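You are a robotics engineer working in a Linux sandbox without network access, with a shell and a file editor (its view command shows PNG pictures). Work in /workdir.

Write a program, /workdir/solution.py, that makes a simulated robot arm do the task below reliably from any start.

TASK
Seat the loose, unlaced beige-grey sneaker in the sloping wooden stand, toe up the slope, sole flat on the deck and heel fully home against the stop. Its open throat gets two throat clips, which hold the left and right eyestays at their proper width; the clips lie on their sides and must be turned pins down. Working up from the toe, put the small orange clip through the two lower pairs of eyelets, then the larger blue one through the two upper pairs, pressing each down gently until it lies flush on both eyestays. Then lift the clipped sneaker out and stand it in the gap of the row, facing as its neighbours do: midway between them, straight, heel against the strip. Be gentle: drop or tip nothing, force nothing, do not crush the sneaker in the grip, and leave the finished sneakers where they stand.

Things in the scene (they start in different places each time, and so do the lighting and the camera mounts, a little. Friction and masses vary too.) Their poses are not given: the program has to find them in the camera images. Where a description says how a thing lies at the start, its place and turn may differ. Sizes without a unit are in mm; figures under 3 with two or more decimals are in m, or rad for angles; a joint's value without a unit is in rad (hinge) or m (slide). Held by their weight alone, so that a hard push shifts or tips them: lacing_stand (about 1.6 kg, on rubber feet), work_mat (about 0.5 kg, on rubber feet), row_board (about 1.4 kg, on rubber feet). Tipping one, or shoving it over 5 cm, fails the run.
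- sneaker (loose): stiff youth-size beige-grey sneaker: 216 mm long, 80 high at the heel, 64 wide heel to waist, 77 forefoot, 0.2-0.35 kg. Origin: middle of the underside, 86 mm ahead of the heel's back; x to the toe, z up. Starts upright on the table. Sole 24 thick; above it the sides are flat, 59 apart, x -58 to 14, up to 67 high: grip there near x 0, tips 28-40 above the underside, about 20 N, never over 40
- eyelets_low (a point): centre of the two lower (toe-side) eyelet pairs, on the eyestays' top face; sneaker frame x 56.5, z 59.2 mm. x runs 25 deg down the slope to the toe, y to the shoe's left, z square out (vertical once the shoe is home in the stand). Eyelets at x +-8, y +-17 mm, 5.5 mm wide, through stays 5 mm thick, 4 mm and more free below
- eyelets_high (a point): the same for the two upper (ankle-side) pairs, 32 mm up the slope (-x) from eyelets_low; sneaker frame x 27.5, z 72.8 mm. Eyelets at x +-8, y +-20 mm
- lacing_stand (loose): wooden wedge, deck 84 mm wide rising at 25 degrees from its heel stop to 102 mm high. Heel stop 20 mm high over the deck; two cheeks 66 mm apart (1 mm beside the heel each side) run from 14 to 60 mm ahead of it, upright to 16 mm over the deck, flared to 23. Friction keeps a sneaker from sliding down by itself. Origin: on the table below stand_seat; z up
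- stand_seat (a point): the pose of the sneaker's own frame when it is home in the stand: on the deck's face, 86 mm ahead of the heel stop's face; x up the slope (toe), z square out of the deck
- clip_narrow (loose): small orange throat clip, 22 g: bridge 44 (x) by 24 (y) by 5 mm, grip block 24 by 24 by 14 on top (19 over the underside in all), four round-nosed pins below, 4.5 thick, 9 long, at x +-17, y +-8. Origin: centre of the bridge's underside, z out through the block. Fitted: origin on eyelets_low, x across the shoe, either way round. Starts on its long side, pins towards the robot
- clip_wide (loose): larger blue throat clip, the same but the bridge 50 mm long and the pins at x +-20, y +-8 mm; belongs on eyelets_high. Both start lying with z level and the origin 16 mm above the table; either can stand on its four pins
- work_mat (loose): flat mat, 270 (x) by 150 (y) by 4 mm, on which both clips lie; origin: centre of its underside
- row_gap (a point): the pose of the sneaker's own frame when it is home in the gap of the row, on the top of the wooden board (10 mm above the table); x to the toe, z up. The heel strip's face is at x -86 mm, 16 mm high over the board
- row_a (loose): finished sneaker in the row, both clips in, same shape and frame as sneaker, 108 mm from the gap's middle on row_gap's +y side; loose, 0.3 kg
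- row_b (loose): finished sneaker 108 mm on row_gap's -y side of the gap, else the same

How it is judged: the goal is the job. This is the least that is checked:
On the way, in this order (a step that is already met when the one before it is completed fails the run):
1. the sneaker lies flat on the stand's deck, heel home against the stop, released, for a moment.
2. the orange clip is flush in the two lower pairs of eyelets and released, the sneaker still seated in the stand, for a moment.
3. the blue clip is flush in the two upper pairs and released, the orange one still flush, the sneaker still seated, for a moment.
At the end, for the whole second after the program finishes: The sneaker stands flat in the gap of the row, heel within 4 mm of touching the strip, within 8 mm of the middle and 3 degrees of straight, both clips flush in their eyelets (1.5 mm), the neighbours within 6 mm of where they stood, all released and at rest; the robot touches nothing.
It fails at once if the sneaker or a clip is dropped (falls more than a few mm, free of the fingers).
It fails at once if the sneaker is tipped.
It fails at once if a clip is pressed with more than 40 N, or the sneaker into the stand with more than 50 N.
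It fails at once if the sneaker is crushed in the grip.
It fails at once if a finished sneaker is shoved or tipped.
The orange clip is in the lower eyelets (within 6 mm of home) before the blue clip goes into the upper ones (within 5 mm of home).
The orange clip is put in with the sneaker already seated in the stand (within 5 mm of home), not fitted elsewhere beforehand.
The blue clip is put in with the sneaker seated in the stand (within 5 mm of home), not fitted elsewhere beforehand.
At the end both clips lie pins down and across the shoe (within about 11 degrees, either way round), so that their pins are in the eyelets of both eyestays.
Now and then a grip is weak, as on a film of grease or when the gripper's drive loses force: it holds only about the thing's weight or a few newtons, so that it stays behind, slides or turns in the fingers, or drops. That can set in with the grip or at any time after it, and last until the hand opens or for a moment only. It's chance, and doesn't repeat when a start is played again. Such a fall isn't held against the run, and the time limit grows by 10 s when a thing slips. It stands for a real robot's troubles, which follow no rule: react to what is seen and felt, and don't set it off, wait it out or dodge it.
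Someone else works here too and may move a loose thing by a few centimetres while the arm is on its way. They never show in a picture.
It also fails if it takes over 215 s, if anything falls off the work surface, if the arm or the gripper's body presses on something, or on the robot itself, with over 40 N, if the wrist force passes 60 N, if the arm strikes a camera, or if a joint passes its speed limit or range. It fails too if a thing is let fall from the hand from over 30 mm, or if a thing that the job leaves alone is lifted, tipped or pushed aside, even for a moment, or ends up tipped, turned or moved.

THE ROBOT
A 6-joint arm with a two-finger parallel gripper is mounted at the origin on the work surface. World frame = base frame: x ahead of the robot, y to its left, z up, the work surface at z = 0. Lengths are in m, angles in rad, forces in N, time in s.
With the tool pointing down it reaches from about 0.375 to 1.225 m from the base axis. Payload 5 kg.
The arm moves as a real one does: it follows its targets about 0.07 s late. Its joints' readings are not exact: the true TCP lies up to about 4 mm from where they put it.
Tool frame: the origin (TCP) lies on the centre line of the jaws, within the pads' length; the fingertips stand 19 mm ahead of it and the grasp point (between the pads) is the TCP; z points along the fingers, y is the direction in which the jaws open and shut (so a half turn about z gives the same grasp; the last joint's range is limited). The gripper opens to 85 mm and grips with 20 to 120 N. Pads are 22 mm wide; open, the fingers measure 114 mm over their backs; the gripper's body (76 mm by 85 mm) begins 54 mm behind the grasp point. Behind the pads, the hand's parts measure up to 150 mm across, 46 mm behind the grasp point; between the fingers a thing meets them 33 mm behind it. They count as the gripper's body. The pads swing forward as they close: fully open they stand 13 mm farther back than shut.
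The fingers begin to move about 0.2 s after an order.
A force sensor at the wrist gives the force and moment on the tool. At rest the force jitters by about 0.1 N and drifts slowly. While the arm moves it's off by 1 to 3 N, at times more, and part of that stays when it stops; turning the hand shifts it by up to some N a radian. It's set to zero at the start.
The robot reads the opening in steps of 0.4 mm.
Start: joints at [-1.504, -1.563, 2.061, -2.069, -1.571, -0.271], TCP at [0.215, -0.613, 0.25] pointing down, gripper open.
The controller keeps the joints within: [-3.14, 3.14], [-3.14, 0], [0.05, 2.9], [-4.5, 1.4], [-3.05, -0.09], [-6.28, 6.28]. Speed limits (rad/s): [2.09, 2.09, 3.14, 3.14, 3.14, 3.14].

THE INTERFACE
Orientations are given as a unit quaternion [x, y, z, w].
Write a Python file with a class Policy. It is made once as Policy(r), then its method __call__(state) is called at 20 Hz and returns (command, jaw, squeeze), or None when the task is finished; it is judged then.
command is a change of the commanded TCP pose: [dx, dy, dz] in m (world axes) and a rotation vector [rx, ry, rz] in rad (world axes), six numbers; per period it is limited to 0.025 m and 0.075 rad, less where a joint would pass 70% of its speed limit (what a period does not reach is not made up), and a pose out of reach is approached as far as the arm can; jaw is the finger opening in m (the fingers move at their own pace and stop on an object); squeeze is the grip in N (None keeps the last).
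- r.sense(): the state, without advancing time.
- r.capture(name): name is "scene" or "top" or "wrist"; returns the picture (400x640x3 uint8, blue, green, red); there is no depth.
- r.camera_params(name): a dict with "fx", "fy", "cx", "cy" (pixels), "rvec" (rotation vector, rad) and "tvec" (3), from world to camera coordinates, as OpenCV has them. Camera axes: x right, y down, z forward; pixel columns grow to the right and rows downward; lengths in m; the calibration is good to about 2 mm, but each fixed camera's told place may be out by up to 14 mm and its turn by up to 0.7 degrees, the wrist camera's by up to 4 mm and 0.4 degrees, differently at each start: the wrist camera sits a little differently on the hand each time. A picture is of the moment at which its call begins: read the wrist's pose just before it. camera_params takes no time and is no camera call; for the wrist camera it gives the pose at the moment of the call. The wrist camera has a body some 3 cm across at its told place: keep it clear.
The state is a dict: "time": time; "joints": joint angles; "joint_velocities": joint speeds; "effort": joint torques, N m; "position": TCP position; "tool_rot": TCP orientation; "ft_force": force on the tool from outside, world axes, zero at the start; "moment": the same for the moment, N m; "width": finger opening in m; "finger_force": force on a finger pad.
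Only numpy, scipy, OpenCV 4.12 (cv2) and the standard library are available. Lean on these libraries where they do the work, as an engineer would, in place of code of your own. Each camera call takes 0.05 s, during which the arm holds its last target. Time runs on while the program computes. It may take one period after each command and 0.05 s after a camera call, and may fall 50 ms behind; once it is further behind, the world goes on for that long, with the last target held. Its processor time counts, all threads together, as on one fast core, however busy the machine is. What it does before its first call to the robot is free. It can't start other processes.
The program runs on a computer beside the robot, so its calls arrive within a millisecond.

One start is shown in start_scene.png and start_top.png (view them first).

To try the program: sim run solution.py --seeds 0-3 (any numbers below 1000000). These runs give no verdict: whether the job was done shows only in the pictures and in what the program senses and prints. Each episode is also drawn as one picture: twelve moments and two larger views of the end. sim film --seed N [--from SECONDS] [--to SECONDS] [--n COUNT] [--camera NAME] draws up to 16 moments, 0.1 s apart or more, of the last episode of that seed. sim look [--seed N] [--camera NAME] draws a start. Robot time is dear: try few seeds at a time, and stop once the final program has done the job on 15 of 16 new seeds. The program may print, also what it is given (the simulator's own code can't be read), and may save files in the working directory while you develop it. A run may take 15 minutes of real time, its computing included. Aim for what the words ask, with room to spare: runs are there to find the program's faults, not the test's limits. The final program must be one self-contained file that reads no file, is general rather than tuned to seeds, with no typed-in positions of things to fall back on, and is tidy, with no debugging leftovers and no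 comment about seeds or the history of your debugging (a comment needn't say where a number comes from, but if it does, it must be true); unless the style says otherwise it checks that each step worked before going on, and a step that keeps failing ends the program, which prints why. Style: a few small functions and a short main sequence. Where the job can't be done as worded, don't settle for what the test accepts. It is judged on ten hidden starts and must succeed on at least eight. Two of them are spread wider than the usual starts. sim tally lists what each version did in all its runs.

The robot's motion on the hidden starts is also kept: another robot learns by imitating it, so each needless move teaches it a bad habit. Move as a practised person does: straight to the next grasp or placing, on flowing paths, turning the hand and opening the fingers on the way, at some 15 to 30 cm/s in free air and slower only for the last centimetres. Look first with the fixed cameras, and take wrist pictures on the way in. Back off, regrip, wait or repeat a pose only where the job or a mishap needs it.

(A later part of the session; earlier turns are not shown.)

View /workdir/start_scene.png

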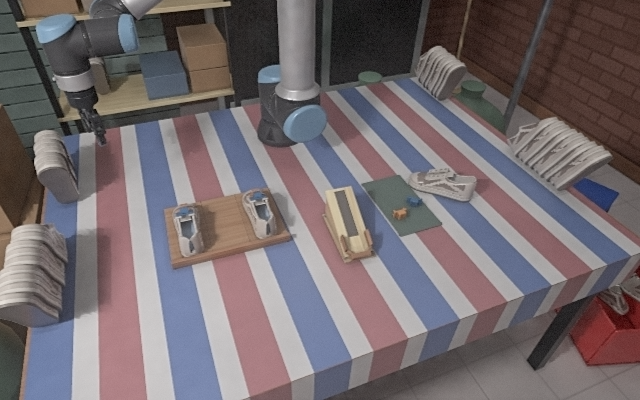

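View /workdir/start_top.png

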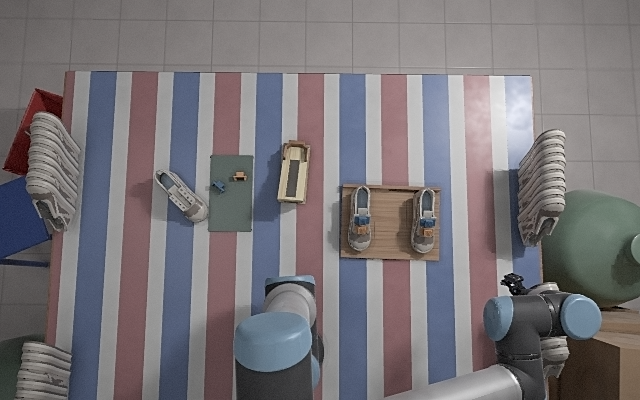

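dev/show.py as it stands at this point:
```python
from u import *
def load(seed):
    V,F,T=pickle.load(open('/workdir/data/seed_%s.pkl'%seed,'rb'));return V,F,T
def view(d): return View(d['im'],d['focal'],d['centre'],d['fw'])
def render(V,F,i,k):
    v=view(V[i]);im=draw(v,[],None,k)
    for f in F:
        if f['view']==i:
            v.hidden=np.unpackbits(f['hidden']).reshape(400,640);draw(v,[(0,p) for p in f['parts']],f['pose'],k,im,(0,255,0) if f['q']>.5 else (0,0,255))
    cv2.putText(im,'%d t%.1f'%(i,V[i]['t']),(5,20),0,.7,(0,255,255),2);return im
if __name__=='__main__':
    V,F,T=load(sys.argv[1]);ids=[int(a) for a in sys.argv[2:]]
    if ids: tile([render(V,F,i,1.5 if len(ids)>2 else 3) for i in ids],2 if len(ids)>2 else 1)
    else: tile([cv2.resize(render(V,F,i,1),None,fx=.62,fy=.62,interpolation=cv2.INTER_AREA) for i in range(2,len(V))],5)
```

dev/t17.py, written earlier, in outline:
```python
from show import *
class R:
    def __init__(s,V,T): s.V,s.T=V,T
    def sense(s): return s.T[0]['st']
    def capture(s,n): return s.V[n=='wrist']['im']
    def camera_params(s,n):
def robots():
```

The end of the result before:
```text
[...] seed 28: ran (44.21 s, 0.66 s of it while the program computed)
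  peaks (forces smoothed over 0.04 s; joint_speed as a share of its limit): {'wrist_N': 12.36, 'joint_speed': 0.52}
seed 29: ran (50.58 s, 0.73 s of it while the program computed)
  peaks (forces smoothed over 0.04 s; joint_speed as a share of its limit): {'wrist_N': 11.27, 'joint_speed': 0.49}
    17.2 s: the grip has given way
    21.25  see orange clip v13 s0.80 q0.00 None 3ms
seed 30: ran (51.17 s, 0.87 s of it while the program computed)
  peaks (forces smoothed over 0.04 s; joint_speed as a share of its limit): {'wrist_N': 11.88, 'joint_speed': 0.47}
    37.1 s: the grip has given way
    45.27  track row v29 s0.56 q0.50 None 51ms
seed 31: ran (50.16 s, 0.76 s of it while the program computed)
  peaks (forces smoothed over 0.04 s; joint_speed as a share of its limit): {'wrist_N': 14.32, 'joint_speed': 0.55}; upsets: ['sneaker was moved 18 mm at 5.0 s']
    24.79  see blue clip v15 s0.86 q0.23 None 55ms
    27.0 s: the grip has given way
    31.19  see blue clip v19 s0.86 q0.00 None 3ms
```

```bash
cd /workdir; for s in 26 27; do grep -v "held" data/log_$s.txt | cut -c1-150; done; grep -A3 "blue clip v1[56]" data/log_24.txt data/log_31.txt | cut -c1-150; cd dev; cat > plot.py <<'E'
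from show import *
ims=[]
for s in sys.argv[1:]:
    V,F,T=load(s);t=np.array([x['st']['time'] for x in T]);p=np.array([x['st']['position'] for x in T]);f=np.array([norm(x['st']['ft_force']) for x in T]);w=np.array([x['st']['width'] for x in T])
    R=Rotation.from_quat([x['st']['tool_rot'] for x in T]);om=(R[1:]*R[:-1].inv()).magnitude()/np.diff(t)
    v=norm(np.diff(p,axis=0),axis=1)/np.diff(t);im=np.full((330,1900,3),255,'u1')
    for k in range(0,60,5): cv2.line(im,(k*33,0),(k*33,330),(220,220,220));cv2.putText(im,str(k),(k*33,12),0,.4,0)
    for tt,y,c in ((t[1:],v*1000,(200,0,0)),(t[1:],om*100,(0,160,200)),(t,p[:,2]*1000,(0,150,0)),(t,f*10,(0,0,220)),(t,w*1000,(120,120,120))):
        cv2.polylines(im,[np.int32(np.c_[tt*33,325-y])],False,c,1,cv2.LINE_AA)
    cv2.putText(im,s,(1850,20),0,.6,0);ims.append(im)
tile(ims,1)
E
python3 plot.py 28 24 26 27
```

View /workdir/pics/z.png

```text
seed 26: ran (55.43 s, 0.93 s of it while the program computed)
  peaks (forces smoothed over 0.04 s; joint_speed as a share of its limit): {'wrist_N': 24.4, 'joint_speed': 0.57}
  printed:
    5.26  track sneaker v2 s0.95 q0.75 [-8.9  7.3  0.5] [ 0.1  0.  -6. ] z0.5 48ms
    5.81  track sneaker v3 s0.95 q0.90 [-0.6  2.4 -1.4] [-0.   0.1 -0. ] z-0.9 19ms
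    7.06  grip w58.8 f29.1 off [-0.2  0.  -0.1] [ 0. -0.  0.] F [ 0.3 -0.1  1.6] q [ 0.5 -1.4  2.4 -2.5 -1.6  3.1]
    7.3 s: the grip has given way
    10.91  press (0, 0, -1) False moved [ -0.1  -0.  -14.8] F [ 0.1 -0.2  1.4] lag [ 0.1  0.  -0.5]
    12.72  track sneaker v6 s0.75 q0.91 [ 0.7 -2.1 -1.1] [-1.4 -0.8  0.6] z0.4 11ms
    13.28  track sneaker v7 s0.75 q0.90 [ 0.   0.1 -0.9] [-0.1  0.1 -0.1] z-0.5 14ms
    14.53  grip w58.8 f29.5 off [-0.1  0.  -0.1] [-0. -0.  0.] F [-0.1  0.3  1.3] q [ 0.5 -1.4  2.4 -2.5 -1.6  3.1]
    16.52  track stand v9 s0.80 q0.69 [-16.1   2.3   8.7] [0.7 0.  2. ] z51.0 71ms
    16.77  track stand v10 s0.77 q0.78 [-0.2 -0.2  0.4] [ 0.2 -0.   0.2] z51.3 71ms
    18.82  press (0, 0, -1) True moved [-0.2  0.  -2.7] F [ 1.7 -0.5  6.8] lag [ 0.2 -0.  -0.5]
    19.62  press (-1, 0, 0) True moved [-4.6 -0.1  0. ] F [ 7.3 -0.5  4.5] lag [-0.6  0.1  0.1]
    20.48  track sneaker v12 s0.77 q0.86 [ 0.8 -0.5 -1.4] [0.1 0.3 0.3] z51.6 18ms
    21.68  see orange clip v13 s0.77 q0.79 [ 3.4 -0.2 14.3] [0.  4.6 0.1] z15.8 47ms
    22.38  see orange clip v14 s0.77 q0.89 [-0.5 -1.4  1. ] [-0.   0.2 -0. ] z14.4 51ms
    23.62  grip w22.9 f39.4 off [-0.   0.  -0.1] [-0. -0. -0.] F [-2.2 -0.6  4.6] q [ 0.1 -1.4  2.4 -2.6 -1.6  3.8]
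    26.07  press (0, 0, -1) True moved [ 0.2  0.  -7.6] F [-8.2 -3.4 20.5] lag [-0.1 -0.  -0.5]
    27.27  see orange clip v16 s0.77 q0.75 [-0.5  1.1 -0.3] [-0.   0.1  0. ] z16.4 43ms
    27.93  see orange clip v17 s0.77 q0.66 [ 0.1 -0.6  0.1] [-0.  -0.3  0. ] z15.8 45ms
    29.12  grip w22.5 f39.7 off [-0.   0.  -0.1] [ 0. -0. -0.] F [ 0.1 -0.8  2.9] q [ 0.2 -1.2  2.1 -1.7 -1.4  3.3]
    31.88  track sneaker v19 s0.77 q0.82 [-0.7  0.8 -2.1] [ 0.3 -0.2  0.1] z49.4 11ms
    32.27  track sneaker v20 s1.00 q0.75 [-0.1 -0.1 -0.9] [-0.2  0.3 -0.4] z48.6 51ms
    34.27  press (0, 0, -1) True moved [ 0.   0.1 -9.7] F [ 0.1  0.  11. ] lag [-0.  -0.1 -0.5]
    36.58  see blue clip v22 s1.00 q0.75 [14.  -0.1  1. ] [-0.   6.6  0. ] z15.9 51ms
    37.27  see blue clip v23 s1.00 q0.82 [ 0.1 -1.6  1.8] [ 0.1 -0.1  0. ] z14.3 49ms
    38.48  grip w22.5 f39.9 off [ 0.   0.1 -0.1] [-0. -0. -0.] F [-1.9 -1.3  3.8] q [-0.2 -1.3  2.4 -2.5 -1.  -1.8]
    40.33  track sneaker v25 s0.98 q0.68 [ 2.2  2.3 -0.2] [-0.1 -0.5 -0.3] z49.2 43ms
    40.67  track sneaker v26 s0.94 q0.78 [-1.9 -2.   0.9] [0.1 0.2 0.2] z49.2 39ms
    42.73  press (0, 0, -1) True moved [  0.   -0.1 -10.3] F [ 0.6 -1.8  8.6] lag [ 0.   0.1 -0.7]
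    45.92  track sneaker v28 s0.94 q0.82 [ 0.3 -0.1  0.2] [ 0.2 -0.2  0.9] z49.5 11ms
    46.48  track sneaker v29 s0.94 q0.86 [ 0.6 -0.3 -0.3] [-0.2  0.  -0.7] z49.5 15ms
    47.73  grip w58.8 f29.5 off [-0.   0.1 -0.1] [-0. -0. -0.] F [-0.4  1.6  2.6] q [-0.2 -1.3  2.  -1.9 -1.6 -3.3]
    49.77  track row v31 s0.64 q0.68 [-22.   -3.3   0.2] [-0.1 -0.1  2.8] z10.2 57ms
    50.17  track row v32 s0.99 q0.77 [-1.9 -3.  -0.4] [ 0.1 -0.   0.1] z9.8 55ms
    52.12  press (0, 0, -1) True moved [-0.2  0.1 -3.4] F [ 3.  -2.3 14.6] lag [ 0.   0.  -0.3]
    52.77  press (-1, 0, 0) True moved [-3.3 -0.1 -0.2] F [6.  0.6 1.8] lag [-0.7  0.2  0.4]
    53.62  track sneaker v34 s1.00 q0.71 [0.1 0.1 0.9] [-0.1 -0.  -0.1] z11.4 41ms
    saved /workdir/data/run_410583296898.pkl
seed 27: ran (54.1 s, 0.7 s of it while the program computed)
  peaks (forces smoothed over 0.04 s; joint_speed as a share of its limit): {'wrist_N': 21.85, 'joint_speed': 0.56}; upsets: ['sneaker was moved 32 mm
  printed:
    5.25  track sneaker v2 s1.00 q0.84 [  5.3 -47.2   0.6] [-0.  -0.1 -0.9] z0.6 54ms
    5.60  track sneaker v3 s1.00 q0.72 [-0.1  0.  -0.4] [-0.  0.  0.] z0.3 43ms
    6.15  track sneaker v4 s1.00 q0.92 [-0.1  0.2 -0.4] [-0.1  0.1  0.1] z-0.1 11ms
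    7.40  grip w58.8 f29.1 off [-0.1 -0.  -0.1] [ 0. -0.  0.] F [-0.9 -0.3  1.8] q [ 0.4 -1.3  2.2 -2.5 -1.6  3. ]
    9.35  track stand v6 s0.86 q0.97 [  7.1 -10.6  -3. ] [0.3 0.1 0.7] z50.2 59ms
    9.55  track stand v7 s0.86 q0.97 [-0.1 -0.   0.3] [-0. -0.  0.] z50.5 12ms
    11.55  press (0, 0, -1) True moved [-0.2  0.  -2.4] F [ 2.  -0.6  6. ] lag [ 0.2 -0.1 -0.6]
    12.30  press (-1, 0, 0) True moved [-4.4 -0.1 -0.1] F [ 7.4 -1.1  3.8] lag [-0.4 -0.   0.1]
    13.15  track sneaker v9 s0.86 q0.90 [ 0.8 -0.6 -3. ] [0.1 0.2 0.3] z49.8 15ms
    14.25  see orange clip v10 s0.86 q0.87 [12.7 -0.2 -6.5] [-0.  -8.8  0. ] z15.8 47ms
    14.95  see orange clip v11 s0.86 q0.85 [-0.3 -0.5  0.4] [0.1 0.2 0. ] z15.3 43ms
    16.20  grip w22.9 f39.4 off [-0.1  0.  -0.1] [-0. -0. -0.] F [-3.2 -0.4  3.5] q [ 0.1 -1.3  2.3 -2.6 -1.6  3.4]
    18.45  press (0, 0, -1) True moved [ 0.1  0.  -7. ] F [-2.7 -1.2  9.2] lag [-0.   0.  -0.6]
    19.65  see orange clip v13 s0.86 q0.86 [0.  0.7 0.2] [ 0.   0.4 -0. ] z16.7 46ms
    20.30  see orange clip v14 s0.86 q0.91 [-0.   0.3  0.1] [-0.  -0.2  0. ] z17.0 35ms
    21.50  grip w22.5 f39.0 off [-0.   0.  -0.2] [-0. -0. -0.] F [-1.6 -1.   3.8] q [ 0.1 -1.2  2.1 -1.7 -1.4  3.3]
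    24.30  track sneaker v16 s0.86 q0.85 [-0.8  0.9  0.5] [ 0.4  0.1 -0.1] z50.0 11ms
    24.65  track sneaker v17 s0.86 q0.94 [-0.2 -0.3  0.2] [-0.1  0.   0. ] z50.1 15ms
    26.80  press (0, 0, -1) True moved [  0.    0.  -11.2] F [ 0.3 -0.7  9.6] lag [-0.   0.  -0.7]
    29.10  see blue clip v19 s0.86 q0.80 [-2.9  0.7 -8.3] [ 0. -2.  0.] z16.7 43ms
    29.80  see blue clip v20 s0.86 q0.78 [-0.7  0.4 -0.3] [ 0.1  0.1 -0. ] z17.2 39ms
    31.00  grip w22.9 f39.4 off [-0.   0.1 -0.1] [-0. -0. -0.] F [-3.2  0.5  3. ] q [ 0.1 -1.3  2.2 -2.5 -1.6 -1.6]
    33.60  press (0, 0, -1) True moved [ 0.2 -0.  -5.7] F [-7.6 -2.2 17.4] lag [-0.1  0.  -0.8]
    34.80  see blue clip v22 s0.86 q0.76 [ 0.4 -1.1  0.3] [ 0.  -0.4  0. ] z16.1 47ms
    35.45  see blue clip v23 s0.86 q0.83 [ 0.2 -0.4 -0.2] [-0.1  0.6  0. ] z15.7 47ms
    36.65  grip w22.5 f40.0 off [-0.   0.  -0.1] [-0. -0. -0.] F [-1.6 -0.3  2.6] q [-0.  -1.1  1.9 -1.7 -1.3 -2.8]
    39.15  track sneaker v25 s0.86 q0.83 [ 0.2 -0.3  0.4] [-0.2 -0.3  0. ] z50.6 11ms
    39.50  track sneaker v26 s0.86 q0.84 [ 0.2  0.3 -0.4] [ 0.2 -0.1  0.2] z50.3 11ms
    41.65  press (0, 0, -1) True moved [  0.    0.  -11.3] F [-0.2 -0.9  5.4] lag [-0.   0.  -0.6]
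    44.85  track sneaker v28 s0.86 q0.82 [ 0.6 -0.6 -0.6] [-0.2  0.1 -0.2] z50.0 7ms
    45.40  track sneaker v29 s0.86 q0.90 [ 0.1  0.  -0.1] [ 0. -0.  0.] z49.9 7ms
    46.65  grip w58.8 f29.2 off [-0.  -0.1 -0.1] [ 0. -0.  0.] F [-2.3 -1.1  1.9] q [-0.2 -1.3  2.  -1.8 -1.6  3. ]
    48.35  track row v31 s0.69 q0.72 [10.  -2.9  0.7] [-0.1 -0.1  0.8] z10.7 43ms
    48.75  track row v32 s0.69 q0.81 [-0.1  0.  -0. ] [-0.3 -0.   0.1] z10.7 15ms
    50.70  press (0, 0, -1) True moved [-0.   0.  -3.8] F [ 3.7 -2.5 11.1] lag [-0.2  0.1 -0.4]
    51.50  press (-1, 0, 0) True moved [-4.8 -0.1 -0. ] F [4.3 0.  0.9] lag [-0.8  0.1  0.2]
    52.35  track sneaker v34 s0.69 q0.85 [ 0.2 -0.1 -0.4] [0.4 0.2 0.4] z10.6 15ms
    saved /workdir/data/run_390684997404.pkl
data/log_24.txt:    25.29  see blue clip v16 s0.79 q0.22 None 51ms
data/log_24.txt-    25.49  see blue clip v17 s0.79 q0.89 [-17.9  -0.   -7.4] [-0.   0.1  0. ] z16.0 45ms
data/log_24.txt-    26.19  see blue clip v18 s0.79 q0.84 [ 0.2  0.2 -0.1] [-0.  -0.1  0. ] z16.2 43ms
data/log_24.txt-    27.39  grip w22.5 f39.7 off [ 0.  -0.1 -0.2] [ 0. -0.  0.] F [0.6 1.9 1.7] q [ 0.4 -1.1  1.9 -1.8 -2.   2.6]
--
data/log_31.txt:    24.79  see blue clip v15 s0.86 q0.23 None 55ms
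data/log_31.txt:    24.99  see blue clip v16 s0.86 q0.85 [15.3  0.5  8.5] [-0.1  0.4  0. ] z16.5 51ms
data/log_31.txt-    25.64  see blue clip v17 s0.86 q0.85 [ 0.2  0.2 -0. ] [ 0.  -0.1  0. ] z16.7 52ms
data/log_31.txt-    26.84  grip w22.5 f39.4 off [ 0.1 -0.1 -0. ] [0. 0. 0.] F [-1.6  1.   2. ] q [ 0.4 -1.2  2.4 -2.9 -2.3  1.4]
data/log_31.txt-    27.0 s: the grip has given way
```

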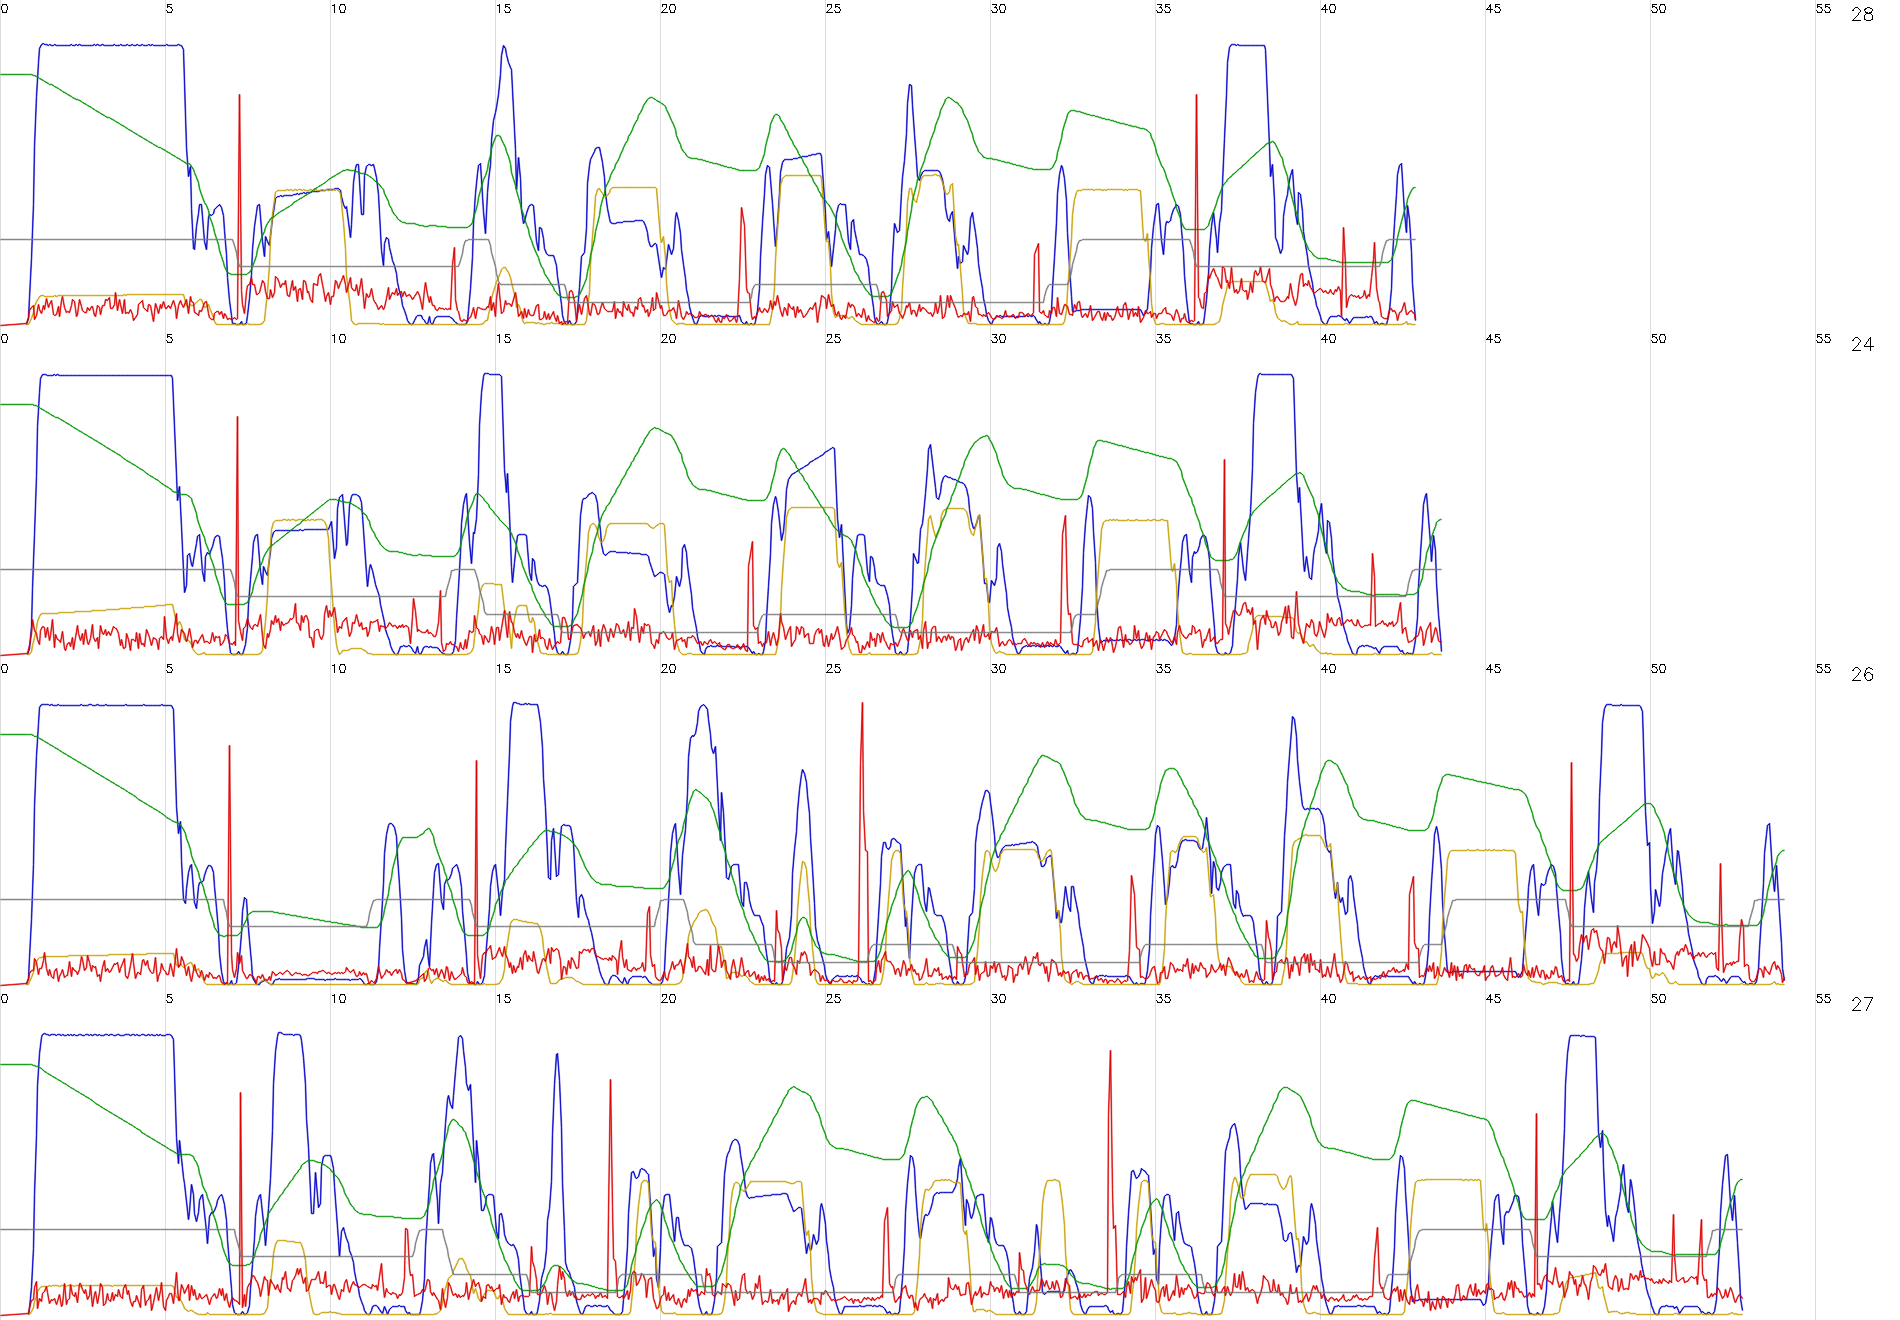

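```bash
cd /workdir/dev; cat > t20.py <<'E'
from t17 import *
ims=[]
for s,r in robots():
    if not s.isdigit(): continue
    j=Job(r);j.survey();j.sneaker=j.seat;bad=0
    for clip in CLIPS:
        name=clip.model.name;pose=j.clips[name];out=[]
        if not j.choose_grasp(clip,pose,LEANS,.013):
          bad=1
          for lean in (47,55,62,68,74,90):
            hand=pose@clip_grasp(clip,ON_SIDE,lean*DEG).hand
            way=[hand, hand @ shift(z=-0.04), shift(z=0.04) @ hand @ shift(z=-0.07)]
            out.append('%d: el%.2f cl%3.0f/%3.0f/%3.0f'%(lean,max(joints(p)[2] for p in way),j.clearance(way,[name])/MM,j.clearance(way,[c.model.name for c in CLIPS])/MM,j.clearance(way[:1],[name])/MM))
          print(s,name[:4],'%5.0f'%(heading(pose[:3,2])/DEG),pose[:2,3]/MM,*out)
        del j.clips[name]
    if bad:
        v=capture(r,'top');ims.append(cv2.resize(crop(r.capture('top'),v.project(np.zeros((1,3)),j.mat)[0],150,130),None,fx=4,fy=4,interpolation=cv2.INTER_CUBIC))
tile(ims,3)
E
python3 t20.py
```

View /workdir/pics/z.png

```text
14 oran   -48 [436.9 246.4] 47: el2.32 cl  6/ 15/  6 55: el2.36 cl  7/ 39/  7 62: el2.39 cl  8/ 64/  8 68: el2.42 cl 10/ 84/ 10 74: el2.45 cl 11/103/ 11 90: el2.50 cl 17/137/ 17
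14 blue  -156 [501.4 210.1] 47: el2.91 cl 71/ 71/ 71 55: el2.82 cl 71/ 71/ 71 62: el2.76 cl 72/ 72/ 72 68: el2.69 cl 72/ 72/ 72 74: el2.63 cl 72/ 72/ 72 90: el2.47 cl 73/ 73/ 73
26 oran   -36 [485.9 249.9] 47: el2.15 cl  9/ 21/  9 55: el2.20 cl 11/ 35/ 11 62: el2.25 cl 11/ 46/ 11 68: el2.29 cl 10/ 57/ 10 74: el2.32 cl 10/ 62/ 10 90: el2.42 cl 11/ 75/ 11
27 oran    -0 [534.6 241.6] 47: el1.90 cl  8/ 69/  8 55: el1.98 cl  9/ 69/  9 62: el2.05 cl 10/ 68/ 10 68: el2.11 cl 12/ 68/ 12 74: el2.17 cl 14/ 68/ 14 90: el2.33 cl 19/ 67/ 19
27 blue   -84 [609.3 233.9] 47: el2.27 cl  0/  0/  0 55: el2.28 cl  0/  0/  0 62: el2.28 cl  3/  3/  3 68: el2.27 cl 16/ 16/ 16 74: el2.27 cl 33/ 33/ 33 90: el2.24 cl 67/ 67/ 67
```

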